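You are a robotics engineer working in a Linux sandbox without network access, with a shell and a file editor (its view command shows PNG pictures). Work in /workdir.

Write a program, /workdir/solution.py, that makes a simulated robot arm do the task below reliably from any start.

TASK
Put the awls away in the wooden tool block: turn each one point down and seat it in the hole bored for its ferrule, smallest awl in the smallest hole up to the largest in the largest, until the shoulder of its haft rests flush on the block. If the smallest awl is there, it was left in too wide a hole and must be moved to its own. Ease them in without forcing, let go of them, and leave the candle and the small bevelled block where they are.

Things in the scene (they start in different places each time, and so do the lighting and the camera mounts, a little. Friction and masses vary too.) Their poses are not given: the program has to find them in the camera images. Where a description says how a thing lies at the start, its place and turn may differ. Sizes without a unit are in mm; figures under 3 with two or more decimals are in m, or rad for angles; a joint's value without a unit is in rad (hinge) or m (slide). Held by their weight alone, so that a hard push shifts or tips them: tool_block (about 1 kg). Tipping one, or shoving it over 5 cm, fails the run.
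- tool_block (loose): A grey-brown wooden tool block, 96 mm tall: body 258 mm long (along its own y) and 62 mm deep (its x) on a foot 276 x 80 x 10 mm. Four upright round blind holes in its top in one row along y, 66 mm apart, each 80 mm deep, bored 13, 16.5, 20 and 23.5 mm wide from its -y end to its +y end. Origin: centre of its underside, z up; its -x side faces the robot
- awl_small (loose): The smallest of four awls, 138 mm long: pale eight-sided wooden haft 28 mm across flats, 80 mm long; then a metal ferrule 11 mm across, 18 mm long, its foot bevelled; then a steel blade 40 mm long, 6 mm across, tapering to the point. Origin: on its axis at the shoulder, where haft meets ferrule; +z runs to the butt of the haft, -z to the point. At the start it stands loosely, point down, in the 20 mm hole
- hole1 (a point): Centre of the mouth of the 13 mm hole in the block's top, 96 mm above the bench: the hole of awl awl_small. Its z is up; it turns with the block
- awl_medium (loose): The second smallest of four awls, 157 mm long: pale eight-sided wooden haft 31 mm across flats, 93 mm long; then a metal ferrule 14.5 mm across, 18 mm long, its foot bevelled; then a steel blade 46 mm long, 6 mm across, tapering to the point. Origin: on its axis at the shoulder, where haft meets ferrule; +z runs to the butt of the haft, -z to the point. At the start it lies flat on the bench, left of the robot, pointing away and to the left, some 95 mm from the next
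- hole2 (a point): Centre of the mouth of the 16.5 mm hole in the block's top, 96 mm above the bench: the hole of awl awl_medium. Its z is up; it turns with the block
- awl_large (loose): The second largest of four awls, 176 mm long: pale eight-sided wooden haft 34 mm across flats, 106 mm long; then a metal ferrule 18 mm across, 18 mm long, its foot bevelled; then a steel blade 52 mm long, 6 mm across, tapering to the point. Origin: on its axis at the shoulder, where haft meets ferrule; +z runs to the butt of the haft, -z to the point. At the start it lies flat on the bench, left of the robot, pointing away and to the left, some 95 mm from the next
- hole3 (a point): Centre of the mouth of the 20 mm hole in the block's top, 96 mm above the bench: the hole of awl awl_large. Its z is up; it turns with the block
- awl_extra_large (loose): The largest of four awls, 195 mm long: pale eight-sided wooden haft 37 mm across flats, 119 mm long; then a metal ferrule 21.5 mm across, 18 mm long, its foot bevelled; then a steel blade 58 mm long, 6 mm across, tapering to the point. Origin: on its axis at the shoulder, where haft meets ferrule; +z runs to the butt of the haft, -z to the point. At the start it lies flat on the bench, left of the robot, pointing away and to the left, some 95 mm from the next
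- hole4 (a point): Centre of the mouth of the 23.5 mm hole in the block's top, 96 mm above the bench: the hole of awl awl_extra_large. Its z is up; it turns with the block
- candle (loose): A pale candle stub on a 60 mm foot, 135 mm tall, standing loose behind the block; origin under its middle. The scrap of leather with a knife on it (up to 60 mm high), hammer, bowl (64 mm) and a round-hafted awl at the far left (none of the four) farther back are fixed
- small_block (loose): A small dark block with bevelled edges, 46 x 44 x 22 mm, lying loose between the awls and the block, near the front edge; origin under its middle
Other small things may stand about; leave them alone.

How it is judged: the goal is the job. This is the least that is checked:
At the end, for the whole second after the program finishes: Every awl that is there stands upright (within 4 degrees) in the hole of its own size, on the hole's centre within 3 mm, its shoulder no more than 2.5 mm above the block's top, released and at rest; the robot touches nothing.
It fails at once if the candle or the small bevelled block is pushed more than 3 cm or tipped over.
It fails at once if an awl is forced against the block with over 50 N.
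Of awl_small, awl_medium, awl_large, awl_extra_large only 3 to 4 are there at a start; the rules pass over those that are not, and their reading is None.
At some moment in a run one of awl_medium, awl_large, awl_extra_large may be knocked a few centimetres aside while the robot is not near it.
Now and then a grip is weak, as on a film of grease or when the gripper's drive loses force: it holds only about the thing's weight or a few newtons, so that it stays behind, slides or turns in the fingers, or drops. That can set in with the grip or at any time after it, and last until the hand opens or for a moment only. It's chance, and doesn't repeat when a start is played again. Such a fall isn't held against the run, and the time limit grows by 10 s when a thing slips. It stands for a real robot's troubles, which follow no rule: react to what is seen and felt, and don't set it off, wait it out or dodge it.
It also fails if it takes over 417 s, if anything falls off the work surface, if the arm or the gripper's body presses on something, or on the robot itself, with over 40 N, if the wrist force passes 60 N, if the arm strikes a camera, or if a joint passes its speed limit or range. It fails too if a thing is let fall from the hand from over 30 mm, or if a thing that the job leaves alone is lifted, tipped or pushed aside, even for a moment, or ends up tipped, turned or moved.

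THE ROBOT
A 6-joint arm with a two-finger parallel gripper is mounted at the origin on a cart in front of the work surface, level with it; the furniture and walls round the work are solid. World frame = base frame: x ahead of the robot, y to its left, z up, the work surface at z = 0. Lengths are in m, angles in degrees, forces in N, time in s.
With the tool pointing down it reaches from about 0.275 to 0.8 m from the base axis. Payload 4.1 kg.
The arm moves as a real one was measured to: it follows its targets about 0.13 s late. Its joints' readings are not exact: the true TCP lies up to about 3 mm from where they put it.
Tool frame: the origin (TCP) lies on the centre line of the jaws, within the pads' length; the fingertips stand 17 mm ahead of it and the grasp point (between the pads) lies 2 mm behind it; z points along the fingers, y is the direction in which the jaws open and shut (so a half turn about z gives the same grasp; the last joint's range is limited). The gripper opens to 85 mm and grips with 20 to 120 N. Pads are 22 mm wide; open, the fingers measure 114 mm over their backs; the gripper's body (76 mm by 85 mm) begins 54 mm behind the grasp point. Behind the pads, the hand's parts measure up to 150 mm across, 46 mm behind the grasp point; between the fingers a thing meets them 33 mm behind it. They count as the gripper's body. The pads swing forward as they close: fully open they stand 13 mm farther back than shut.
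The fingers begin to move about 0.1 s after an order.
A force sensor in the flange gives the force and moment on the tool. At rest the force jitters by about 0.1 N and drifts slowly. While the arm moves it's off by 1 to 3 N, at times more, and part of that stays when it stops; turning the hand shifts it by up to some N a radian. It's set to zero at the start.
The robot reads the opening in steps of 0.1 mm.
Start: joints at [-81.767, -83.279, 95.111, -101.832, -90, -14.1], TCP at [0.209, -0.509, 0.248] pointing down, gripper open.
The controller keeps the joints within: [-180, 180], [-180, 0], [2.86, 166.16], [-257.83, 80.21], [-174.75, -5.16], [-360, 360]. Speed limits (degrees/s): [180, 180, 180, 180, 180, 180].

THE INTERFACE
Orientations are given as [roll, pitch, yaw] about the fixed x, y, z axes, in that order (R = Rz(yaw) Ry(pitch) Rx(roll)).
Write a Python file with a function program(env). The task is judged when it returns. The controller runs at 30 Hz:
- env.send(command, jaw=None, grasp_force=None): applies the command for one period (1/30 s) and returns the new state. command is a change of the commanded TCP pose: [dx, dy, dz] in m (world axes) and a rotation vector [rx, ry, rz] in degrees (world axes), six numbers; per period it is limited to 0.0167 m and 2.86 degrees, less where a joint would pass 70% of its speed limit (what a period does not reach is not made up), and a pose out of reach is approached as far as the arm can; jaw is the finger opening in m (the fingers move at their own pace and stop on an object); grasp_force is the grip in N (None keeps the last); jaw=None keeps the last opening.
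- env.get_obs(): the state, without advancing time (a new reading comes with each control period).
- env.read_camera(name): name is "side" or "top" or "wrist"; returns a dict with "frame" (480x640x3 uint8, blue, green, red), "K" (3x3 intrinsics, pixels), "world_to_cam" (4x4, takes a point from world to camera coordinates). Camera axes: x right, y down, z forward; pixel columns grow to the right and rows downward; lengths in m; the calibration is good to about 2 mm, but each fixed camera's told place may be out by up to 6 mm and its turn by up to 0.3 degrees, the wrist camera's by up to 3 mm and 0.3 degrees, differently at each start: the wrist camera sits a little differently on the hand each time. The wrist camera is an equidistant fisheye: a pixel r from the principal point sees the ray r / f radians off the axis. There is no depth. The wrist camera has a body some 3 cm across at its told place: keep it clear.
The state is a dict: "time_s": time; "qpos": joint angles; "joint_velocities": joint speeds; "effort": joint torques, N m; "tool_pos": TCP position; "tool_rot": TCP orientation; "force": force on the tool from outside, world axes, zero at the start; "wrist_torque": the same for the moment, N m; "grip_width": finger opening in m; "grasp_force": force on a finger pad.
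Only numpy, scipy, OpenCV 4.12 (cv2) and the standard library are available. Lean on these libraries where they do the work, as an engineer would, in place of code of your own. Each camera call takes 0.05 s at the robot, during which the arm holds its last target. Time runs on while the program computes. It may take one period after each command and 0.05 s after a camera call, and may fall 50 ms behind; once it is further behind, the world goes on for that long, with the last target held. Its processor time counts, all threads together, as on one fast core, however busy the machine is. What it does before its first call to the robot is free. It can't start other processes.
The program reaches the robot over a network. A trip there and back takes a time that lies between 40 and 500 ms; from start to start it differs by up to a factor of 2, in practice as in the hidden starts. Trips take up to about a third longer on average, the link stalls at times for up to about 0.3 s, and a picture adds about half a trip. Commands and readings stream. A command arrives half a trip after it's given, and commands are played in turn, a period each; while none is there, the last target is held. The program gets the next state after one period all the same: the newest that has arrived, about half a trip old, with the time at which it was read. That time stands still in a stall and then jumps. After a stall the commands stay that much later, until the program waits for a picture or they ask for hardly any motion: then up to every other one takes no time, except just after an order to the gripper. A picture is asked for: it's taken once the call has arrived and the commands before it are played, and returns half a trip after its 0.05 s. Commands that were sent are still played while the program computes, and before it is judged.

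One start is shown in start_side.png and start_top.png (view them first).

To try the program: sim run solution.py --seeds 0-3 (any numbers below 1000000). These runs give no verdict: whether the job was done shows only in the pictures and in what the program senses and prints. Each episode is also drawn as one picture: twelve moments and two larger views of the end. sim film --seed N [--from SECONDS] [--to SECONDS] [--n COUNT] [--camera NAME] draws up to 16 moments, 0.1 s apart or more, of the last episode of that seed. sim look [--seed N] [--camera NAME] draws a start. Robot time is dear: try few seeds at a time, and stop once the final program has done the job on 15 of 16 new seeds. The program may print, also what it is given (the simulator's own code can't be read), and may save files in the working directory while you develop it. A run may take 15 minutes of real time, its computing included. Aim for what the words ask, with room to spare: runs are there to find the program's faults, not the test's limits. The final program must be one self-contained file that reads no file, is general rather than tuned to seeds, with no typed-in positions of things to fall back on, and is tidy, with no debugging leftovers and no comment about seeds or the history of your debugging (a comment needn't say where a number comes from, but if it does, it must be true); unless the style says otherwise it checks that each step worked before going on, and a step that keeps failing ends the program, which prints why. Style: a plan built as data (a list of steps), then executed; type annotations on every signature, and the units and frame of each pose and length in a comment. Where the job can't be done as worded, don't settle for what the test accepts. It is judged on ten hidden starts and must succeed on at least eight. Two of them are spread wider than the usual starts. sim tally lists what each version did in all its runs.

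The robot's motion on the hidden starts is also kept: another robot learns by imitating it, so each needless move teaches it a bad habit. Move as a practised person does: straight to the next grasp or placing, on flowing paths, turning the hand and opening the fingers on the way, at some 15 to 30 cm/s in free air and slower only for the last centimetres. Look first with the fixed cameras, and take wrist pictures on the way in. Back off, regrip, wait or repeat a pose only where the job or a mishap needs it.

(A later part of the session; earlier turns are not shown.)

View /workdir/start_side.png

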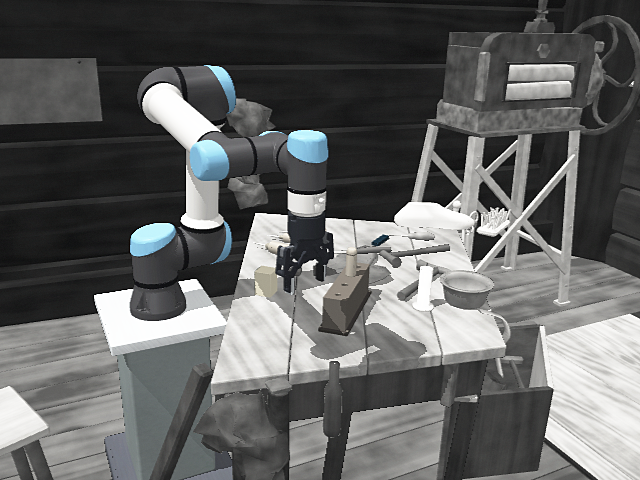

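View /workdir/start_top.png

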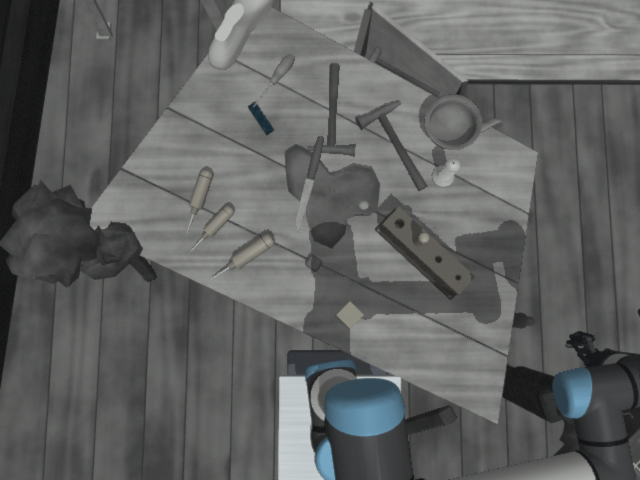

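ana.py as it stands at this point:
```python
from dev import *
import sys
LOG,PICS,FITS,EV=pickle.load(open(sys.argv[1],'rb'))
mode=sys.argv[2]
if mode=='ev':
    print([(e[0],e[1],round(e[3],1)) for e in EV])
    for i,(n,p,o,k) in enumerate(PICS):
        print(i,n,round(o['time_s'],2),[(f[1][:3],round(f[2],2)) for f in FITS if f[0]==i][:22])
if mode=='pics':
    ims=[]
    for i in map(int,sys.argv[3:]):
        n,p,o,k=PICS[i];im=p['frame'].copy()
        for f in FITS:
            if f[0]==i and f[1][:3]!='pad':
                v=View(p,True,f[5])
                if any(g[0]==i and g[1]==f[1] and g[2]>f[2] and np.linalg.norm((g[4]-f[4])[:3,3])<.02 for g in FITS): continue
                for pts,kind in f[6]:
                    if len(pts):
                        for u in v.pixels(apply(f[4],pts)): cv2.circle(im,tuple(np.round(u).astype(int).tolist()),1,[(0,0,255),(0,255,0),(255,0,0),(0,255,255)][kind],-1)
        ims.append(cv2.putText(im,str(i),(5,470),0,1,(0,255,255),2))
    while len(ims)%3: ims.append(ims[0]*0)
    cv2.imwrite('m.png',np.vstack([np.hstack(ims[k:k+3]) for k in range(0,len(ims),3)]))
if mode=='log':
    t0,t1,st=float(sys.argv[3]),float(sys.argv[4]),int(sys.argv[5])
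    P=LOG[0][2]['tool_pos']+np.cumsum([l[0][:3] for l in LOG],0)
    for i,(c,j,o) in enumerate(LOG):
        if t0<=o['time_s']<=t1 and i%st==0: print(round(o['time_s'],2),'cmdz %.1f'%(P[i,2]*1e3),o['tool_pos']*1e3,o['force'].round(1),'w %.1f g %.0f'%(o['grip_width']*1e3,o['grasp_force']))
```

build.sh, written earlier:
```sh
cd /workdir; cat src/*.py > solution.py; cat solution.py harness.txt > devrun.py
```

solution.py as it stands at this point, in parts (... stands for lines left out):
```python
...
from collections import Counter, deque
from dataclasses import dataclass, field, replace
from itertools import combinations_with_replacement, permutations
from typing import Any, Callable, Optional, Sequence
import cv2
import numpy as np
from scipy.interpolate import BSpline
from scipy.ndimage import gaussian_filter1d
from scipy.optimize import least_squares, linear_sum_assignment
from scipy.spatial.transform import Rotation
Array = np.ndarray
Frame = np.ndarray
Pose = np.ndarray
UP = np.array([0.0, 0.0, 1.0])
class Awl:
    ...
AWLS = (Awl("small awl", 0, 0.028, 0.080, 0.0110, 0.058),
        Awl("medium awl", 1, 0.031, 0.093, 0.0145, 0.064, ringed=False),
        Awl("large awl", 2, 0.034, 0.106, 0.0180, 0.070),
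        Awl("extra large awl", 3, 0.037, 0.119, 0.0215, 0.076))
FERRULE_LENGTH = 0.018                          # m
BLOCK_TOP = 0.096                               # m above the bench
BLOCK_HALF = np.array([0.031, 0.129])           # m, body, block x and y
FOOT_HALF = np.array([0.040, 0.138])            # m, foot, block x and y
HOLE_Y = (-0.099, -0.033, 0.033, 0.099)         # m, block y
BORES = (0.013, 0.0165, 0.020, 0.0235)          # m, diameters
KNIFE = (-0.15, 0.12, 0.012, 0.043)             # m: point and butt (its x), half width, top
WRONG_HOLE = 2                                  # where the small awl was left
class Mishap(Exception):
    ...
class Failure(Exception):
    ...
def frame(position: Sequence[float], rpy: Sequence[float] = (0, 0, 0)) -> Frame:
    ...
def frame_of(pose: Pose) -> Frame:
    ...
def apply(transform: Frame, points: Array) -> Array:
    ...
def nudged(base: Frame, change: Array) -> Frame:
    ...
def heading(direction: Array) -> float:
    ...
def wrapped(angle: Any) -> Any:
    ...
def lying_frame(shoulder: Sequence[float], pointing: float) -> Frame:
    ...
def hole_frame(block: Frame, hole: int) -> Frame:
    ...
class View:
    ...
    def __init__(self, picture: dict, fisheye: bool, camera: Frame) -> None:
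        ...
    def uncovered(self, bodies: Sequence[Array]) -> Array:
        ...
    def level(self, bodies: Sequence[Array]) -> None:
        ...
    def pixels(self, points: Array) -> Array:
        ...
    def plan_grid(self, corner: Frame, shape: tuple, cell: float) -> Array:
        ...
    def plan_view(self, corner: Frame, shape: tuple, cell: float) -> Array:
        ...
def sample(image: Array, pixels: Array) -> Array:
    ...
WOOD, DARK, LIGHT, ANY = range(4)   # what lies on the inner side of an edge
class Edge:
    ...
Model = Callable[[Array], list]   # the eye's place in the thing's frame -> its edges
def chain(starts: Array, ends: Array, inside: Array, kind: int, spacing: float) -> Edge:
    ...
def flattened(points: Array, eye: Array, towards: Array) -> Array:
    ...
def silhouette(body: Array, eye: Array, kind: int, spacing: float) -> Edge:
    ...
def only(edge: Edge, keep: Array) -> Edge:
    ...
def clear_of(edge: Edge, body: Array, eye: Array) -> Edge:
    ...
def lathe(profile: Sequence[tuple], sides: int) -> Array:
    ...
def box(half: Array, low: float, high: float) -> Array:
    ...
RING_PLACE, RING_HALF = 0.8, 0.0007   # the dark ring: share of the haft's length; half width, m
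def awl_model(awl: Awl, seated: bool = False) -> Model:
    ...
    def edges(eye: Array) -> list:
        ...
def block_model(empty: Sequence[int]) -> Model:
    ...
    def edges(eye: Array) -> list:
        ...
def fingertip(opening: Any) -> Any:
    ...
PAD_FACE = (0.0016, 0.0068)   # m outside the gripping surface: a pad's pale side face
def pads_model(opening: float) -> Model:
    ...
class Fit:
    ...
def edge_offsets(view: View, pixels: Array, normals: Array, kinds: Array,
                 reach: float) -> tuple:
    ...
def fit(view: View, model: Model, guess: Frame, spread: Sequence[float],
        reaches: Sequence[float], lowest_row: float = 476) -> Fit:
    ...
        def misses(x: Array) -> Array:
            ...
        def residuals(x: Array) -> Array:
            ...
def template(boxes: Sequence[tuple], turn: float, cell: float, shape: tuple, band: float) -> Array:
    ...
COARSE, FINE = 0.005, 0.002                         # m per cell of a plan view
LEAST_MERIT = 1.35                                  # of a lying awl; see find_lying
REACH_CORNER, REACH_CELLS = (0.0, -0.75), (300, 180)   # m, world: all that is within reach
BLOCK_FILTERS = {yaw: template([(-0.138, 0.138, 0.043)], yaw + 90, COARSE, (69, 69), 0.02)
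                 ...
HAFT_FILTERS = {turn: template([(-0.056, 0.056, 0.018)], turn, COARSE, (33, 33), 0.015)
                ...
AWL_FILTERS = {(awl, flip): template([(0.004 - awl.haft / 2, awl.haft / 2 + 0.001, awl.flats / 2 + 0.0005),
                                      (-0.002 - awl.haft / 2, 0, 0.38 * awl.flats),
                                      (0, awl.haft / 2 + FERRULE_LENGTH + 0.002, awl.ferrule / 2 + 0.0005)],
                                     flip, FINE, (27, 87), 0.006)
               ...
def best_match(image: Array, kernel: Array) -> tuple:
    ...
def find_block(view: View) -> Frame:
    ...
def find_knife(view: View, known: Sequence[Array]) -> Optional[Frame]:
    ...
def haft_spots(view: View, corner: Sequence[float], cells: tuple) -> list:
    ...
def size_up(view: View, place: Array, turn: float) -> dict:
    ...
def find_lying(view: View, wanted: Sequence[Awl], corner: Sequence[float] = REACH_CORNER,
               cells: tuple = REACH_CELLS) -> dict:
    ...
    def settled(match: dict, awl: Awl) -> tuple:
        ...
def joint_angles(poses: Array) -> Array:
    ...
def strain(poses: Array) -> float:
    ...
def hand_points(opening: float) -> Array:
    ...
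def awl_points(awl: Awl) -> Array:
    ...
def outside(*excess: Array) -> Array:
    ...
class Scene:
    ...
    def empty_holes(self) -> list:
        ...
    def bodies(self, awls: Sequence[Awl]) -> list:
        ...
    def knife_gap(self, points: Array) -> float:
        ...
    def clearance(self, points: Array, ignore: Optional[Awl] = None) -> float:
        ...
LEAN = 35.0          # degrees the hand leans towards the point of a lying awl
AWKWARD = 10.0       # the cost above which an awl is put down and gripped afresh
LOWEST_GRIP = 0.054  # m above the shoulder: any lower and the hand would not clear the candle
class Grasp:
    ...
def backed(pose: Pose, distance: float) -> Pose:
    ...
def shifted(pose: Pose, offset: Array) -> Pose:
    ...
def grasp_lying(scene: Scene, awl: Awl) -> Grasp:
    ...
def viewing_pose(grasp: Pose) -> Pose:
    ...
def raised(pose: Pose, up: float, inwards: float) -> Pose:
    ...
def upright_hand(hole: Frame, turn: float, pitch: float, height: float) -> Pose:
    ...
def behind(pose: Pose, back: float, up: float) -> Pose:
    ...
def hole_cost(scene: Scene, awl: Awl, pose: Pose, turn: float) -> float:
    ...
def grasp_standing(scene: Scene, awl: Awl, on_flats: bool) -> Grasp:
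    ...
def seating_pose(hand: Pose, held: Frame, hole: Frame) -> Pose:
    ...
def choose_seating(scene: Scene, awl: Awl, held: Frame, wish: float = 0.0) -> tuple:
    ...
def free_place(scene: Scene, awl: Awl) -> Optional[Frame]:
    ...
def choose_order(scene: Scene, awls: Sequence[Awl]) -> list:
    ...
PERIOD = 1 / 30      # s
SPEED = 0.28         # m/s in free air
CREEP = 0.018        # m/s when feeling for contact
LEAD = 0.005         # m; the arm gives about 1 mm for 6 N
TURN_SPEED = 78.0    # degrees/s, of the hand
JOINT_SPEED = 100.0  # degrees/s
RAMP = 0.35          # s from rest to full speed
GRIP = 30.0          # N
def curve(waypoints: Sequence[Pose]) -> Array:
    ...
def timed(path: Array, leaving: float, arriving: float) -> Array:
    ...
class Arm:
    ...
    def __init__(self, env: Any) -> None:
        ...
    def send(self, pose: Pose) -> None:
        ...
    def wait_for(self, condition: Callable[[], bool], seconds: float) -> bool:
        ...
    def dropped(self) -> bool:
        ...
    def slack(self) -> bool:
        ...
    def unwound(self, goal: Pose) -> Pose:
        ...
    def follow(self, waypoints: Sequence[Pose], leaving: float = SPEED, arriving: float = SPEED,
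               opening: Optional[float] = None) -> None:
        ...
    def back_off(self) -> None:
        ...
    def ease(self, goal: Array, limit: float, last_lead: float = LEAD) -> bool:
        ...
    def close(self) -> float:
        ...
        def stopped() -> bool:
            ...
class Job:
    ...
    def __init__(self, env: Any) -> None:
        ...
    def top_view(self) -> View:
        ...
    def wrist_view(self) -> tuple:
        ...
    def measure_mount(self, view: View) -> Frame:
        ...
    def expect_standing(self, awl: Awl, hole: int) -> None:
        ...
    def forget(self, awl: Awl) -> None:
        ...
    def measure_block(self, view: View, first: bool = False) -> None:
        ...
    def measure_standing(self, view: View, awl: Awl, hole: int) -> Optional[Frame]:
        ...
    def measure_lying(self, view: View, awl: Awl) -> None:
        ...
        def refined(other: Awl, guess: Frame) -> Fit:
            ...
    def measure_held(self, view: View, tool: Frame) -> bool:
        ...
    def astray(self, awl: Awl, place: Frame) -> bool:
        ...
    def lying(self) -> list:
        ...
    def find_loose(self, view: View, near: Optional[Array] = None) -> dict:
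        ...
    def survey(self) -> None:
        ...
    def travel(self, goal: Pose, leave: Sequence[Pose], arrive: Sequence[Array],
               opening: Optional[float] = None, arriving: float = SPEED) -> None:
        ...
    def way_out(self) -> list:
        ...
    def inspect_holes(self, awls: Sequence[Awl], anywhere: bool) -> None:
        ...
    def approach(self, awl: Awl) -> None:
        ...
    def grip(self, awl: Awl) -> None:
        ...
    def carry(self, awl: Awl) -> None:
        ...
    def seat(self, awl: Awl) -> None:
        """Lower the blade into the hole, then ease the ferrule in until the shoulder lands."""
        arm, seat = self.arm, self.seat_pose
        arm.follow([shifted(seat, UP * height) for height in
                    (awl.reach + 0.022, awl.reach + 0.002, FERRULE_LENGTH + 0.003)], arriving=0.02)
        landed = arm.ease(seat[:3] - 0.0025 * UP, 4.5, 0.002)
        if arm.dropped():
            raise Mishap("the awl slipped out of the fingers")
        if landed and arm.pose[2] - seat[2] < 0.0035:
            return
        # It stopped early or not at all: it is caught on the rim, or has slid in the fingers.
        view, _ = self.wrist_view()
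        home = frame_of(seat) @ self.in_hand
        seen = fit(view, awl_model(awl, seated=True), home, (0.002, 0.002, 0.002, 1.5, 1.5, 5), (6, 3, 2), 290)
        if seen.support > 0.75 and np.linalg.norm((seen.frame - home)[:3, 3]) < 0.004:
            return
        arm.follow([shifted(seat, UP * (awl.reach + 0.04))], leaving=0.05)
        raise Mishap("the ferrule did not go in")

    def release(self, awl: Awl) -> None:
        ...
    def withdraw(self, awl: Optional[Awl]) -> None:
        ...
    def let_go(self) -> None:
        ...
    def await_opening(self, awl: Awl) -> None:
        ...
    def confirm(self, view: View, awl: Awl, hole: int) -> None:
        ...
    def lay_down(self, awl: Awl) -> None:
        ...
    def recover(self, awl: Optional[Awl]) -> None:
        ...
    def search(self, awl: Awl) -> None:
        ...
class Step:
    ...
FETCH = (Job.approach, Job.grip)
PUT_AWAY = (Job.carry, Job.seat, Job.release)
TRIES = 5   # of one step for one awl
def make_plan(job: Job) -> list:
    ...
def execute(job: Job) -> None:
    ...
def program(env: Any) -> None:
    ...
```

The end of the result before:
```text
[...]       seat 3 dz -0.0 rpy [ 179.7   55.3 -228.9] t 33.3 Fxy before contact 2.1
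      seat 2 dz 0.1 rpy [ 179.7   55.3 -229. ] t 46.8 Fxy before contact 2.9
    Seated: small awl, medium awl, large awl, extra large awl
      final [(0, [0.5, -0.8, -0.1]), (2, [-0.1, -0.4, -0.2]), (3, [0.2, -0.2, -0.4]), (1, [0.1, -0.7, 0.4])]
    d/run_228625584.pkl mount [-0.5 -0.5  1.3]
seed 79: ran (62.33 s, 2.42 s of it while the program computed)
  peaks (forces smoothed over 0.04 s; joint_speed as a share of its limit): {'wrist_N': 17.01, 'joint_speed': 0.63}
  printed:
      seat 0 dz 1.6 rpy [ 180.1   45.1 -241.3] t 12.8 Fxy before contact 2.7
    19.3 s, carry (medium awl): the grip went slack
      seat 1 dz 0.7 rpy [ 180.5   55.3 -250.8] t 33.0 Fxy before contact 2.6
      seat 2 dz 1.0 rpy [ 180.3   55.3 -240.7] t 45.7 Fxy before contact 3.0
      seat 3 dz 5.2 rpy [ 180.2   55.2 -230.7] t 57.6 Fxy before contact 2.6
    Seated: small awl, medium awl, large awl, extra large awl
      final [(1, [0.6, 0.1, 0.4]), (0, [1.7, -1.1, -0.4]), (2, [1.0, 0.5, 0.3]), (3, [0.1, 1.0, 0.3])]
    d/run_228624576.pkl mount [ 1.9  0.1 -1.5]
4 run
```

```bash
cd /workdir; python3 ana.py d/run_228612996.pkl log 31.6 33.7 2; echo; python3 ana.py d/run_228624576.pkl log 55.3 57.7 2;  python3 ana.py d/run_228624576.pkl log 18.6 23.5 6; python3 ana.py d/run_228624576.pkl ev | head -1
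```

```text
31.64 cmdz 169.6 [ 443.32 -171.55  172.83] [ 0.9  1.3 -1.2] w 33.3 g 31
31.71 cmdz 168.4 [ 443.31 -171.54  171.94] [ 1.5  1.3 -0.6] w 33.3 g 31
31.77 cmdz 167.2 [ 443.31 -171.54  171.49] [1.5 0.6 0.3] w 33.3 g 31
31.83 cmdz 166.3 [ 443.33 -171.54  171.01] [ 2.2  0.7 -0.6] w 33.3 g 31
31.91 cmdz 165.6 [ 443.33 -171.54  170.01] [ 2.2  1.1 -0.5] w 33.3 g 31
31.98 cmdz 164.5 [ 443.32 -171.54  169.03] [2.7 0.8 0.2] w 33.3 g 31
32.04 cmdz 163.5 [ 443.33 -171.55  167.94] [2.2 1.3 0.2] w 33.3 g 31
32.11 cmdz 162.4 [ 443.32 -171.54  166.9 ] [ 1.8  1.5 -0.3] w 33.3 g 31
32.16 cmdz 161.6 [ 443.32 -171.54  166.28] [2.3 0.6 0.2] w 33.3 g 31
32.24 cmdz 160.9 [ 443.4  -171.6   165.35] [3.5 0.9 1.9] w 33.3 g 31
32.31 cmdz 160.0 [ 443.5  -171.66  164.61] [ 4.2 -1.   3.5] w 33.3 g 31
32.38 cmdz 159.0 [ 443.45 -171.61  163.33] [ 3.  -0.3 -0.1] w 33.3 g 31
32.43 cmdz 157.8 [ 443.43 -171.6   162.45] [ 3.8 -0.6  0.3] w 33.3 g 31
32.51 cmdz 157.1 [ 443.43 -171.61  161.58] [ 4.2 -0.7  0.1] w 33.3 g 31
32.56 cmdz 156.5 [ 443.42 -171.61  160.93] [ 4.4 -0.7  0.5] w 33.3 g 31
32.64 cmdz 156.2 [ 443.43 -171.61  159.77] [ 3.8 -0.6  0.1] w 33.3 g 31
32.7 cmdz 155.6 [ 443.43 -171.61  158.88] [ 3.5 -0.4 -0. ] w 33.3 g 31
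32.76 cmdz 155.1 [ 443.43 -171.61  158.03] [2.  0.8 0.1] w 33.3 g 31
32.83 cmdz 154.8 [ 443.35 -171.56  157.05] [ 1.6  0.8 -0.4] w 33.7 g 14
32.9 cmdz 154.3 [ 443.33 -171.54  156.47] [ 1.   0.8 -0.5] w 33.7 g 9
32.98 cmdz 154.1 [ 443.33 -171.55  155.92] [ 1.5  1.4 -0.8] w 33.9 g 9
33.03 cmdz 153.6 [ 443.32 -171.54  155.47] [ 1.5  1.6 -0.5] w 33.3 g 36
33.11 cmdz 153.3 [ 443.34 -171.56  155.07] [1.2 1.4 2. ] w 33.3 g 36
33.17 cmdz 153.0 [ 443.4  -171.63  154.94] [0.7 1.7 4.8] w 33.3 g 36
33.61 cmdz 154.9 [ 443.43 -171.62  155.06] [2.3 0.6 2. ] w 33.3 g 36

55.32 cmdz 170.4 [428.14 -64.9  175.35] [-3.6 -3.1 -0. ] w 36.3 g 37
55.36 cmdz 170.3 [428.15 -64.9  175.06] [-3.2 -3.3 -0.1] w 36.3 g 37
55.45 cmdz 169.5 [428.15 -64.9  173.77] [-4.1 -3.6 -0.6] w 36.3 g 37
55.51 cmdz 168.4 [428.14 -64.9  172.82] [-3.5 -2.5 -0.6] w 36.3 g 37
55.59 cmdz 167.2 [428.14 -64.9  171.48] [-3.  -3.  -0.7] w 36.3 g 37
55.67 cmdz 166.1 [428.12 -64.91 170.65] [-3.4 -2.3 -0.4] w 36.3 g 37
55.72 cmdz 165.5 [428.13 -64.9  170.45] [-3.3 -2.1 -0.3] w 36.3 g 37
55.8 cmdz 165.4 [428.13 -64.9  170.21] [-3.6 -2.2  0.2] w 36.3 g 37
55.85 cmdz 165.0 [428.15 -64.9  169.87] [-3.9 -2.7  0.6] w 36.3 g 37
55.92 cmdz 164.5 [428.14 -64.9  168.89] [-3.8 -2.8 -0.6] w 36.3 g 37
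56.0 cmdz 163.5 [428.14 -64.9  167.88] [-3.4 -2.7  0. ] w 36.3 g 37
56.07 cmdz 162.4 [428.14 -64.91 166.87] [-3.5 -2.6 -0.3] w 36.3 g 37
56.12 cmdz 161.4 [428.12 -64.9  166.09] [-2.8 -3.  -0.9] w 36.3 g 37
56.18 cmdz 160.9 [428.13 -64.91 165.62] [-3.1 -3.  -0.1] w 36.3 g 37
56.26 cmdz 160.7 [428.13 -64.9  165.21] [-3.3 -2.8 -0.6] w 36.3 g 37
56.33 cmdz 160.5 [428.14 -64.91 164.76] [-3.3 -2.8  0.1] w 36.3 g 37
56.4 cmdz 160.2 [428.14 -64.9  164.02] [-2.9 -3.7 -0. ] w 36.3 g 37
56.46 cmdz 159.8 [428.14 -64.9  163.2 ] [-4.2 -3.5  0. ] w 36.3 g 37
56.53 cmdz 159.3 [428.14 -64.9  162.12] [-3.7 -2.4 -0. ] w 36.3 g 37
56.61 cmdz 158.8 [428.13 -64.9  161.31] [-4.1 -3.2 -0.3] w 36.3 g 37
56.66 cmdz 158.6 [428.13 -64.9  160.94] [-3.7 -2.8  0.1] w 36.3 g 37
56.73 cmdz 158.4 [428.13 -64.91 160.63] [-4.1 -3.   0.3] w 36.3 g 37
56.8 cmdz 158.3 [428.13 -64.9  160.34] [-4.1 -2.8  0.4] w 36.3 g 37
56.86 cmdz 158.1 [428.13 -64.9  160.05] [-4.  -2.3  0.8] w 36.3 g 37
56.94 cmdz 157.8 [428.19 -64.95 159.77] [-5.1 -2.2  5.3] w 36.3 g 38
57.63 cmdz 159.8 [428.21 -64.94 159.81] [-4.  -3.3  1.7] w 36.3 g 38
57.7 cmdz 159.8 [428.21 -64.94 159.84] [-3.9 -3.4  2.2] w 36.3 g 38
18.65 cmdz 25.5 [688.06 290.65  25.75] [-3.8 -2.5  0.8] w 47.1 g 0
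18.86 cmdz 25.5 [688.01 290.71  25.66] [-4.  -3.2  1.5] w 30.2 g 31
19.07 cmdz 28.6 [688.01 290.7   25.63] [-3.9 -3.   0.1] w 30.6 g 12
19.27 cmdz 38.1 [687.97 290.71  25.56] [-4.2 -3.   1. ] w 30.9 g 4
19.47 cmdz 38.1 [687.84 290.69  27.26] [-3.5 -1.6 -1. ] w 30.9 g 4
19.66 cmdz 38.1 [688.01 290.71  36.07] [-4.  -1.9  0.3] w 30.8 g 3
19.87 cmdz 35.1 [687.96 290.71  38.04] [-3.6 -2.4 -0.4] w 30.6 g 4
20.07 cmdz 33.1 [687.95 290.7   38.09] [-4.1 -2.9 -0.8] w 30.5 g 4
20.23 cmdz 32.2 [687.99 290.7   36.71] [-4.  -2.1  0.2] w 30.6 g 6
20.48 cmdz 28.8 [687.94 290.71  33.36] [-4.1 -3.1 -0.4] w 30.8 g 4
20.66 cmdz 27.6 [687.97 290.7   32.46] [-3.9 -2.2  0.4] w 30.8 g 4
20.86 cmdz 25.5 [687.97 290.7   29.71] [-4.4 -1.8  0.9] w 30.9 g 4
21.05 cmdz 25.5 [687.96 290.71  28.11] [-3.8 -1.3  1.3] w 30.9 g 4
21.25 cmdz 25.5 [687.99 290.71  26.53] [-3.3 -2.8  1.2] w 30.9 g 4
21.47 cmdz 25.5 [687.96 290.72  25.59] [-4.1 -1.8  1. ] w 30.9 g 4
21.66 cmdz 25.5 [687.96 290.72  25.57] [-4.3 -1.9  1.2] w 30.9 g 4
22.18 cmdz 25.6 [687.95 290.71  25.52] [-4.2 -1.6  0.9] w 45.0 g 0
22.4 cmdz 33.9 [687.95 290.71  25.53] [-4.3 -1.5  0.8] w 45.0 g 0
22.6 cmdz 72.8 [687.95 290.71  25.55] [-4.  -1.4  1.1] w 45.0 g 0
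22.79 cmdz 105.2 [687.8  290.68  30.22] [-3.7 -2.6 -0.2] w 45.0 g 0
23.0 cmdz 99.7 [686.55 290.06  61.28] [-3.4 -3.8  0. ] w 45.0 g 0
[('approach', 0, 0.9), ('grip', 0, 4.4), ('carry', 0, 7.0), ('seat', 0, 8.7), ('release', 0, 12.8), ('approach', 1, 13.4), ('grip', 1, 17.2), ('carry', 1, 18.9), ('approach', 1, 21.8), ('grip', 1, 23.7), ('carry', 1, 25.3), ('seat', 1, 28.6), ('release', 1, 33.0), ('approach', 2, 33.7), ('grip', 2, 36.7), ('carry', 2, 38.4), ('seat', 2, 41.4), ('release', 2, 45.7), ('approach', 3, 46.2), ('grip', 3, 49.2), ('carry', 3, 50.8), ('seat', 3, 53.6), ('release', 3, 57.6)]
```

```bash
cd /workdir; sed -i 's/0.0025 \* UP, 4.5, 0.002)/0.0025 * UP, 6.0, 0.002)/' src/e_job.py; sh build.sh; awk 'length>110{print FILENAME": "FNR": "$0}' src/*.py; python3 -m pyflakes solution.py 2>&1 | head; python3 - <<'E'
import ast
t=ast.parse(open('/workdir/solution.py').read())
for n in ast.walk(t):
    if isinstance(n,ast.FunctionDef) and (n.returns is None or any(a.annotation is None and a.arg!='self' for a in n.args.args+([n.args.vararg] if n.args.vararg else []))): print('unannotated',n.name)
names=[n.id for n in ast.walk(t) if isinstance(n,ast.Name) and isinstance(n.ctx,ast.Load)]+[n.attr for n in ast.walk(t) if isinstance(n,ast.Attribute)]
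for n in ast.walk(t):
    if isinstance(n,ast.FunctionDef) and n.name not in names: print('unused',n.name)
for n in t.body:
    if isinstance(n,ast.Assign):
        for x in ast.walk(n.targets[0]):
            if isinstance(x,ast.Name) and x.id not in names: print('unused',x.id)
    if isinstance(n,ast.ImportFrom):
        for a in n.names:
            if a.name not in names: print('unused',a.name)
E
cat src/c_plan.py src/d_arm.py
```

```text
src/b_vision.py: 344:         edge = np.tanh(np.abs(cv2.Sobel(cv2.blur(shade, (3, 1)), -1, 0, 1, ksize=1)) / 0.08) * sample(mask, grid)
src/b_vision.py: 345:         paired = cv2.blur(np.minimum(edge, np.roll(edge, -width, axis=0)), (75, 1), borderType=cv2.BORDER_CONSTANT)
src/b_vision.py: 353:                 knife = corner @ frame((col * cell, (row + width / 2) * cell, -KNIFE[3]), (0, 0, 90 - 90 * way))
src/c_plan.py: 131:     stations = [*sorted(np.arange(wish - 0.048, awl.haft - 0.012, 0.006), key=lambda s: abs(s - wish)), -0.014]
src/c_plan.py: 153:                 swept = np.vstack([hand, hand[hand[:, 2] > -0.02] - 0.025 * UP, hand[hand[:, 2] > -0.02] - 0.045 * UP])
src/d_arm.py: 100:                 raise Mishap("the awl slipped out of the fingers" if self.dropped() else "the grip went slack")
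src/e_job.py: 49:         pads = max((fit(view, model, rough @ frame((-0.18 * z, 0, z)), (0.002, 0.002, 0.002, 0.01, 0.01, 0.01),
src/e_job.py: 92:                 np.median(sample(view.warmth, view.pixels(upper + side * awl.flats * view.camera[:3, 0])[None]))
src/e_job.py: 140:                 best = max(best, fit(view, model, start.frame, (0.005, 0.002, 0.005, 2, 5, 10), (10, 5, 3, 2), 290),
src/e_job.py: 168:             if not taken and not false and (known is None or np.abs((known - place) @ [0, 0, 0.05, 1]).max() > 0.012):
src/e_job.py: 218:                 side = np.sign(apply(np.linalg.inv(self.scene.knife), pose[:3])[1])   # slide out from under it
src/e_job.py: 330:         seen = fit(view, awl_model(awl, seated=True), home, (0.002, 0.002, 0.002, 1.5, 1.5, 5), (6, 3, 2), 290)
unused program
unused __init__
unused __init__
unused __init__

# ---------------------------------------------------------------- reach and clearance

def joint_angles(poses: Array) -> Array:
    """Joints 1 to 5 (n, 5) in degrees for poses (n, 6), elbow up; NaN where out of reach."""
    shoulder, upper, fore, offset, wrist, tool = 0.1625, 0.425, 0.3922, 0.1333, 0.0997, 0.2559  # m
    pointing = Rotation.from_euler("xyz", poses[:, 3:], degrees=True).apply(UP)
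    centre = poses[:, :3] - tool * pointing
    with np.errstate(invalid="ignore"):
        q1 = np.arctan2(centre[:, 1], centre[:, 0]) - np.arcsin(offset / np.hypot(*centre[:, :2].T))
        out = np.c_[np.cos(q1), np.sin(q1)]
        q5 = -np.arccos(out[:, 0] * pointing[:, 1] - out[:, 1] * pointing[:, 0])
        lean = np.arctan2(np.sum(out * pointing[:, :2], axis=1), -pointing[:, 2])
        r = np.sum(out * centre[:, :2], axis=1) - wrist * np.cos(lean)
        h = centre[:, 2] - shoulder - wrist * np.sin(lean)
        q3 = np.arccos((r ** 2 + h ** 2 - upper ** 2 - fore ** 2) / (2 * upper * fore))
        q2 = -np.arctan2(h, r) - np.arctan2(fore * np.sin(q3), upper + fore * np.cos(q3))
    return np.degrees(np.c_[q1, q2, q3, -np.pi / 2 - lean - q2 - q3, q5])


def strain(poses: Array) -> float:
    """How far (degrees) the worst of some poses folds or stretches the arm past what is easy."""
    poses = np.atleast_2d(poses)
    q = joint_angles(poses)
    if np.isnan(q).any():
        return 100.0
    low, high = np.array([-150, -150, 15, -235, -150]), np.array([150, -15, 151, 50, -30])
    centre = poses[:, :3] - 0.2559 * Rotation.from_euler("xyz", poses[:, 3:], degrees=True).apply(UP)
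    over_base = 200 * (0.22 - np.hypot(*centre[:, :2].T).min())
    return float(max(0.0, (low - q).max(), (q - high).max(), over_base))


def hand_points(opening: float) -> Array:
    """Points (n, 3) on the fingers, linkage, body and camera, in m in the tool frame."""
    half, tip = opening / 2, fingertip(opening)
    rows = [(0.011, half + y, tip - back) for y in (0, 0.007) for back in (0, 0.01, 0.02, 0.03)]
    rows += [(0.008, half + 0.0145, tip - back) for back in (0.012, 0.022, 0.032)]
    rows += [(0.0195, half + 0.0145, tip - 0.042), (0.008, half + 0.026, tip - 0.044),
             (0.008, half + 0.0325, tip - 0.052), (0.008, half / 2 + 0.048, -0.06), (0.012, 0.069, -0.085)]
    rows += [(0.038, y, z) for y in (0, 0.02, 0.0425) for z in (-0.056, -0.08, -0.11, -0.15)]
    points = [(i * x, j * y, z) for x, y, z in rows for i in (-1, 0, 1) for j in (-1, 1)]
    return np.vstack([points, box(np.full(2, 0.018), -0.018, 0.018) + (0.073, -0.01, -0.125)])


def awl_points(awl: Awl) -> Array:
    """Points (n, 3) on an awl, in m in its own frame."""
    return lathe([(z, awl.flats / 2) for z in np.linspace(0, awl.haft, 4)]
                 + [(z, 0.003) for z in np.linspace(-awl.reach, -FERRULE_LENGTH, 3)], 4)


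def outside(*excess: Array) -> Array:
    """Signed distance from a box or cylinder, given how far points are beyond each of its faces."""
    stack = np.array(excess)
    return np.linalg.norm(np.maximum(stack, 0), axis=0) + np.minimum(stack.max(axis=0), 0)


@dataclass
class Scene:
    """What is known of the bench; all frames and points in the world, in m."""
    block: Frame
    awls: dict = field(default_factory=dict)     # awl -> frame, for those not in the hand
    holes: dict = field(default_factory=dict)    # awl -> the hole it stands in
    starts: dict = field(default_factory=dict)   # awl -> frame at the start, for those that lay
    knife: Optional[Frame] = None
    bumps: list = field(default_factory=list)    # where a fingertip has met something unseen

    def empty_holes(self) -> list:
        return [hole for hole in range(len(BORES)) if hole not in self.holes.values()]

    def bodies(self, awls: Sequence[Awl]) -> list:
        """Corners of boxes a little larger than the block and than some of the awls."""
        return [apply(self.block, box(FOOT_HALF, 0, BLOCK_TOP))] + [
            apply(self.awls[awl], box(np.full(2, 0.024), 0, awl.haft)) for awl in awls]

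    def knife_gap(self, points: Array) -> float:
        """Least distance (m) from world points to the knife and the space under it."""
        if self.knife is None:
            return np.inf
        x, y, z = apply(np.linalg.inv(self.knife), points).T
        top = KNIFE[3] + 0.01 * (x > 0)
        return float(outside(KNIFE[0] - x, x - KNIFE[1], np.abs(y) - KNIFE[2], z - top).min())

    def clearance(self, points: Array, ignore: Optional[Awl] = None) -> float:
        """Least distance (m) from world points to the things known, but for one awl."""
        x, y, z = np.abs(apply(np.linalg.inv(self.block), points)).T
        gaps = [outside(x - BLOCK_HALF[0], y - BLOCK_HALF[1], z - BLOCK_TOP),
                outside(x - FOOT_HALF[0], y - FOOT_HALF[1], z - 0.010)]
        gaps += [np.linalg.norm(points - bump, axis=1) - 0.012 for bump in self.bumps]
        for awl, place in self.awls.items():
            if awl != ignore:
                x, y, z = apply(np.linalg.inv(place), points).T
                r = np.hypot(x, y)
                gaps += [outside(r - 0.52 * awl.flats, -z, z - awl.haft + 0.002),
                         outside(r - awl.ferrule / 2, z, -z - FERRULE_LENGTH),
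                         outside(r - 0.003, z, -z - awl.reach)]
        return min(float(np.min(gaps)), self.knife_gap(points))


# ---------------------------------------------------------------- choosing grasps

LEAN = 35.0          # degrees the hand leans towards the point of a lying awl
AWKWARD = 10.0       # the cost above which an awl is put down and gripped afresh
LOWEST_GRIP = 0.054  # m above the shoulder: any lower and the hand would not clear the candle


@dataclass
class Grasp:
    pose: Pose
    opening: float   # m, on the way in
    width: float     # m, of what the pads close on
    room: float      # m, the narrowest gap the fingers pass through
    direct: bool     # the awl can go to its hole in this grip
    cost: float


def backed(pose: Pose, distance: float) -> Pose:
    """The pose drawn back along the fingers by a distance in m."""
    return np.r_[pose[:3] - distance * frame_of(pose)[:3, 2], pose[3:]]


def shifted(pose: Pose, offset: Array) -> Pose:
    """The pose moved by a world offset in m."""
    return np.r_[pose[:3] + offset, pose[3:]]


def grasp_lying(scene: Scene, awl: Awl) -> Grasp:
    """The best grasp of a lying awl: leaning, mid-haft, with room here and at its hole."""
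    place, best = scene.awls[awl], None
    wish = max(0.5 * awl.haft, LOWEST_GRIP)
    # Stations: m from the shoulder. The last is on the ferrule, for a haft that is hemmed in.
    stations = [*sorted(np.arange(wish - 0.048, awl.haft - 0.012, 0.006), key=lambda s: abs(s - wish)), -0.014]
    for lean in (LEAN, 28.0, 46.0, 0.0, -30.0):
        seating = None
        for station in stations:
            direct = lean > 20 and station > LOWEST_GRIP - 0.013
            base = 0.04 * abs(lean - LEAN) ** 0.7 + 25 * abs(station - wish)
            base += 1.5 * (station < LOWEST_GRIP - 0.001) + (0 if direct else AWKWARD)
            butt_in_palm = lean > LEAN and awl.haft - station > 0.028
            if butt_in_palm or (best is not None and base > best.cost):
                continue
            width, tilt = awl.flats if station > 0 else awl.ferrule, np.radians(abs(lean))
            # The lowest corner of the pads stays 4.5 mm above what the awl lies on.
            lift = 0.0045 + fingertip(width) * np.cos(tilt) + 0.011 * np.sin(tilt) - awl.flats / 2
            pose = np.r_[apply(place, UP * station) + UP * lift, 180, -lean, heading(-place[:3, 2])]
            base += strain(np.array([pose, backed(pose, 0.05), shifted(pose, 0.06 * UP)]))
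            if direct:
                if seating is None:
                    seating = choose_seating(scene, awl, np.linalg.inv(frame_of(pose)) @ place)[0]
                base += min(seating, 0.8 * AWKWARD)
            for margin in (0.008, 0.005, 0.0025):
                opening = width + 2 * margin
                hand = hand_points(opening)
                swept = np.vstack([hand, hand[hand[:, 2] > -0.02] - 0.025 * UP, hand[hand[:, 2] > -0.02] - 0.045 * UP])
                room = min(margin, scene.clearance(apply(frame_of(pose), swept), awl))
                cost = base + 150 * max(0.0, 0.008 - room) + 2500 * max(0.0, 0.002 - room)
                if best is None or cost < best.cost:
                    best = Grasp(pose, opening, width, room, direct, cost)
    return best


def viewing_pose(grasp: Pose) -> Pose:
    """Where to look from on the way to a lying awl; leaning less if that is hard to reach."""
    return min((backed(np.r_[grasp[:4], share * grasp[4], grasp[5]], 0.09) for share in (1, 0.7, 0.4, 0.1)),
               key=strain)


def raised(pose: Pose, up: float, inwards: float) -> Pose:
    """The pose moved up and towards the robot's base, both in m."""
    return shifted(pose, np.r_[-inwards * pose[:2] / np.hypot(*pose[:2]), up])


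def upright_hand(hole: Frame, turn: float, pitch: float, height: float) -> Pose:
    """Hand over a hole, from the robot's side turned by turn, with the camera underneath."""
    return np.r_[hole[:3, 3] + UP * height, 180, pitch, heading(-hole[:3, 0]) + turn]


def behind(pose: Pose, back: float, up: float) -> Pose:
    """The pose moved back (level, towards the wrist) and up, both in m."""
    yaw = np.radians(pose[5])
    return shifted(pose, np.array([back * np.cos(yaw), back * np.sin(yaw), up]))


def hole_cost(scene: Scene, awl: Awl, pose: Pose, turn: float) -> float:
    """How awkward it is to work at a hole from a pose."""
    room = scene.clearance(apply(frame_of(pose), hand_points(awl.flats + 0.014)), awl)
    reach = strain(np.array([pose, behind(pose, 0.035, 0.05), behind(pose, 0.06, awl.reach + 0.06)]))
    return 0.02 * abs(turn) + 0.1 * reach ** 2 + 400 * max(0.0, 0.008 - room) + 20 * (room < 0.002)


def grasp_standing(scene: Scene, awl: Awl, on_flats: bool) -> Grasp:
    """The best grasp of an awl standing in a hole, square to two flats if these are known."""
    place, hole = scene.awls[awl], hole_frame(scene.block, scene.holes[awl])
    spin = heading(place[:3, 0]) - heading(hole[:3, 0])
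    turns = spin % 45 + np.array([-90, -45, 0, 45]) if on_flats else np.arange(-40, 41, 10)
    options = []
    for turn in turns:
        for pitch in (45.0, 90 - LEAN):
            if pitch > 45 or awl.haft - LOWEST_GRIP < 0.03:
                pose = upright_hand(hole, turn, pitch, 0)
                pose[:3] = apply(place, UP * LOWEST_GRIP)
                there = np.r_[pose[:3] - hole[:3, 3] + hole_frame(scene.block, awl.hole)[:3, 3], pose[3:]]
                cost = hole_cost(scene, awl, pose, turn) + hole_cost(scene, awl, there, 0) / 2 + pitch / 100
                options.append(Grasp(pose, awl.flats + 0.018, awl.flats, 0.009, True, cost))
    return min(options, key=lambda grasp: grasp.cost)


def seating_pose(hand: Pose, held: Frame, hole: Frame) -> Pose:
    """The pose nearest in turn to hand that stands the awl (held: in the tool frame) in a hole."""
    turned = Rotation.from_euler("xyz", hand[3:], degrees=True)
    turned = Rotation.align_vectors(UP, turned.apply(held[:3, 2]))[0] * turned
    angles = hand[3:] + wrapped(turned.as_euler("xyz", degrees=True) - hand[3:])
    return np.r_[hole[:3, 3] - turned.apply(held[:3, 3]), angles]


def choose_seating(scene: Scene, awl: Awl, held: Frame, wish: float = 0.0) -> tuple:
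    """Cost and pose of the easiest way to seat an awl, held at a frame in the tool frame.

    wish: the turn of the hand from square to the block to keep if possible, in degrees.
    """
    hole = hole_frame(scene.block, awl.hole)
    pitch = np.degrees(np.arctan2(-held[0, 2], -held[2, 2]))
    best = (np.inf, None)
    if 10 < pitch < 68:
        for turn in sorted(range(-60, 61, 10), key=abs):
            if 0.02 * abs(turn) < best[0]:
                pose = seating_pose(upright_hand(hole, wish + turn, pitch, 0), held, hole)
                best = min(best, (hole_cost(scene, awl, pose, turn), pose), key=lambda option: option[0])
    return best


def free_place(scene: Scene, awl: Awl) -> Optional[Frame]:
    """Where an awl can be laid: at or between the places in which awls lay at the start."""
    best, most = None, 0.02
    for one, other in combinations_with_replacement(scene.starts.values(), 2):
        place = lying_frame((*(one + other)[:2, 3] / 2, awl.flats / 2), heading(-(one + other)[:3, 2]))
        room = min(scene.clearance(apply(place, awl_points(awl)), awl), 0.05)
        if room > most:
            best, most = place, room
    return best


def choose_order(scene: Scene, awls: Sequence[Awl]) -> list:
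    """The order for some lying awls that leaves most room; smallest first if that will do."""
    best, least = list(awls), np.inf
    for order in permutations(sorted(awls, key=lambda awl: awl.hole)):
        after, cost = replace(scene, awls=dict(scene.awls), holes=dict(scene.holes)), 0.0
        for awl in order:
            if cost < least:
                grasp = grasp_lying(after, awl)
                cost += grasp.cost
                if not grasp.direct and free_place(after, awl) is None:
                    cost += 3 * AWKWARD
                after.awls[awl], after.holes[awl] = hole_frame(scene.block, awl.hole), awl.hole
        if cost < least:
            best, least = list(order), cost
        if least < 2:
            break
    return best


# ---------------------------------------------------------------- moving

PERIOD = 1 / 30      # s
SPEED = 0.28         # m/s in free air
CREEP = 0.018        # m/s when feeling for contact
LEAD = 0.005         # m; the arm gives about 1 mm for 6 N
TURN_SPEED = 78.0    # degrees/s, of the hand
JOINT_SPEED = 100.0  # degrees/s
RAMP = 0.35          # s from rest to full speed
GRIP = 30.0          # N


def curve(waypoints: Sequence[Pose]) -> Array:
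    """Poses (n, 6) from the first waypoint to the last, rounding off those between."""
    controls = np.array([waypoints[0], *waypoints, waypoints[-1]])
    spline = BSpline(np.arange(len(controls) + 3), controls, 2)
    return spline(np.linspace(2, len(controls), 30 * len(waypoints)))


def timed(path: Array, leaving: float, arriving: float) -> Array:
    """One pose per period along a path, slowed near its two ends to the speeds (m/s) given."""
    length = np.linalg.norm(np.diff(path[:, :3], axis=0), axis=1)
    turns = Rotation.from_euler("xyz", path[:, 3:], degrees=True)
    angle = np.degrees((turns[1:] * turns[:-1].inv()).magnitude())
    swing = np.abs(np.diff(joint_angles(path), axis=0))
    gone = np.cumsum(length) - length / 2
    speed = np.minimum(SPEED, np.minimum(leaving + 5 * gone, arriving + 4 * (length.sum() - gone)))
    lasts = np.max([length / speed, angle / TURN_SPEED, swing.max(axis=1) / JOINT_SPEED,
                    (swing[:, 0] + angle) / (1.2 * JOINT_SPEED)], axis=0)
    clock = np.r_[0, np.cumsum(lasts + 1e-9)]
    ramp = max(2, round(min(RAMP, clock[-1]) / PERIOD))
    rate = np.convolve(np.ones(int(np.ceil(clock[-1] / PERIOD))), np.hanning(ramp + 2)[1:-1])
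    ticks = np.cumsum(rate) / rate.sum() * clock[-1]
    return np.array([np.interp(ticks, clock, column) for column in path.T]).T


class Arm:
    """Streams poses to the robot, and watches the force and the grip as it goes."""

    def __init__(self, env: Any) -> None:
        self.env, self.state = env, env.get_obs()
        self.pose = np.r_[self.state["tool_pos"], self.state["tool_rot"]]   # as last commanded
        self.pose[3] %= 360
        # The last joint's angle is about wrist_zero + first joint - yaw, in degrees.
        self.wrist_zero = self.state["qpos"][5] - self.state["qpos"][0] + self.pose[5]
        self.jaw = float(self.state["grip_width"])   # m, as last commanded
        self.holding: Optional[float] = None         # m, width of what is in the fingers
        self.gripped_at = self.pose                  # where the fingers last closed
        self.forces = deque([self.state["force"]], maxlen=9)
        self.trail = [self.pose]                     # the poses of the present move

    def send(self, pose: Pose) -> None:
        turn = Rotation.from_euler("xyz", [pose[3:], self.pose[3:]], degrees=True)
        change = np.r_[pose[:3] - self.pose[:3], (turn[0] * turn[1].inv()).as_rotvec(degrees=True)]
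        self.state = self.env.send(change, jaw=self.jaw, grasp_force=GRIP)
        self.pose = pose
        self.forces.append(self.state["force"])
        self.trail.append(pose)

    def wait_for(self, condition: Callable[[], bool], seconds: float) -> bool:
        for _ in range(round(seconds / PERIOD)):
            if condition():
                return True
            self.send(self.pose)
        return condition()

    def dropped(self) -> bool:
        return self.holding is not None and self.state["grip_width"] < self.holding - 0.008

    def slack(self) -> bool:
        return self.holding is not None and self.state["grasp_force"] < 0.4 * GRIP

    def unwound(self, goal: Pose) -> Pose:
        """The goal with the yaw nearest the present one that the last joint can reach."""
        yaws = self.pose[5] + wrapped(goal[5] - self.pose[5]) + np.array([0, -360, 360])
        wrist = self.wrist_zero + heading(goal[:3]) - 15 - yaws
        return np.r_[goal[:5], min(yaws[np.abs(wrist) < 310], key=lambda yaw: abs(yaw - self.pose[5]))]

    def follow(self, waypoints: Sequence[Pose], leaving: float = SPEED, arriving: float = SPEED,
               opening: Optional[float] = None) -> None:
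        """One flowing move; the fingers go to an opening (m) half way along."""
        path = curve([self.pose, *waypoints])
        if strain(path) > 25:
            raise Mishap("the way there is out of reach")
        poses = timed(path, leaving, arriving)
        self.forces.clear()
        self.trail = [self.pose]
        for i, pose in enumerate(poses):
            if opening is not None and i >= len(poses) // 2:
                self.jaw = opening
            self.send(pose)
            if i > 12 and np.linalg.norm(self.forces[-1] - self.forces[0]) > 14:
                self.back_off()
                raise Mishap("met something on the way")
            barely_lifted = np.linalg.norm((pose - self.gripped_at)[:3]) < 0.04
            if self.dropped() or (self.slack() and barely_lifted):
                for ahead in np.cumsum(np.linspace(1, 0, 8)[1:-1]):
                    self.send(np.array([np.interp(i + ahead, np.arange(len(poses)), c) for c in poses.T]))
                raise Mishap("the awl slipped out of the fingers" if self.dropped() else "the grip went slack")

    def back_off(self) -> None:
        """Go back along the way come, to 8 mm short of where the arm has got to."""
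        trail = np.array(self.trail)[::-1]
        gaps = np.linalg.norm(trail[:, :3] - self.state["tool_pos"], axis=1)
        reached = int(gaps.argmin())
        beyond = np.flatnonzero(gaps[reached:] > 0.008)
        for pose in trail[1:reached + beyond[0] + 1 if len(beyond) else None]:
            self.send(pose)

    def ease(self, goal: Array, limit: float, last_lead: float = LEAD) -> bool:
        """Creep straight to a world point (m); True if a push back of limit (N) stops it first.

        The target runs only LEAD ahead of the reported place, and last_lead (m) near the goal,
        which bounds the force however late the readings come.
        """
        start, rest = self.pose, np.median(self.forces, axis=0)
        length = np.linalg.norm(goal - start[:3])
        way, sent = (goal - start[:3]) / max(length, 1e-9), 0.0
        for _ in range(round((5 + length / 0.004) / PERIOD)):
            reached = (self.state["tool_pos"] - start[:3]) @ way
            push = self.state["force"] - rest
            if -push @ way > limit or np.linalg.norm(push) > 3 * limit:
                self.send(shifted(start, way * min(reached, sent)))
                return True
            if reached > length - 0.0004 or self.dropped():
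                return False
            lead = np.clip(0.5 * (length - reached - 0.004), last_lead, LEAD)
            sent = max(sent, min(sent + CREEP * PERIOD, reached + lead, length))
            self.send(shifted(start, way * sent))
        return True

    def close(self) -> float:
        """Shut the fingers; the width (m) at which they stop."""
        before, self.jaw, self.gripped_at = self.state["grip_width"], 0.0, self.pose
        readings: dict = {}

        def stopped() -> bool:
            readings[self.state["time_s"]] = self.state["grip_width"]
            last = list(readings.values())[-4:]
            return len(last) == 4 and np.ptp(last) < 0.0004 and last[-1] < before - 0.002

        self.wait_for(stopped, 2.5)
        return float(self.state["grip_width"])
```

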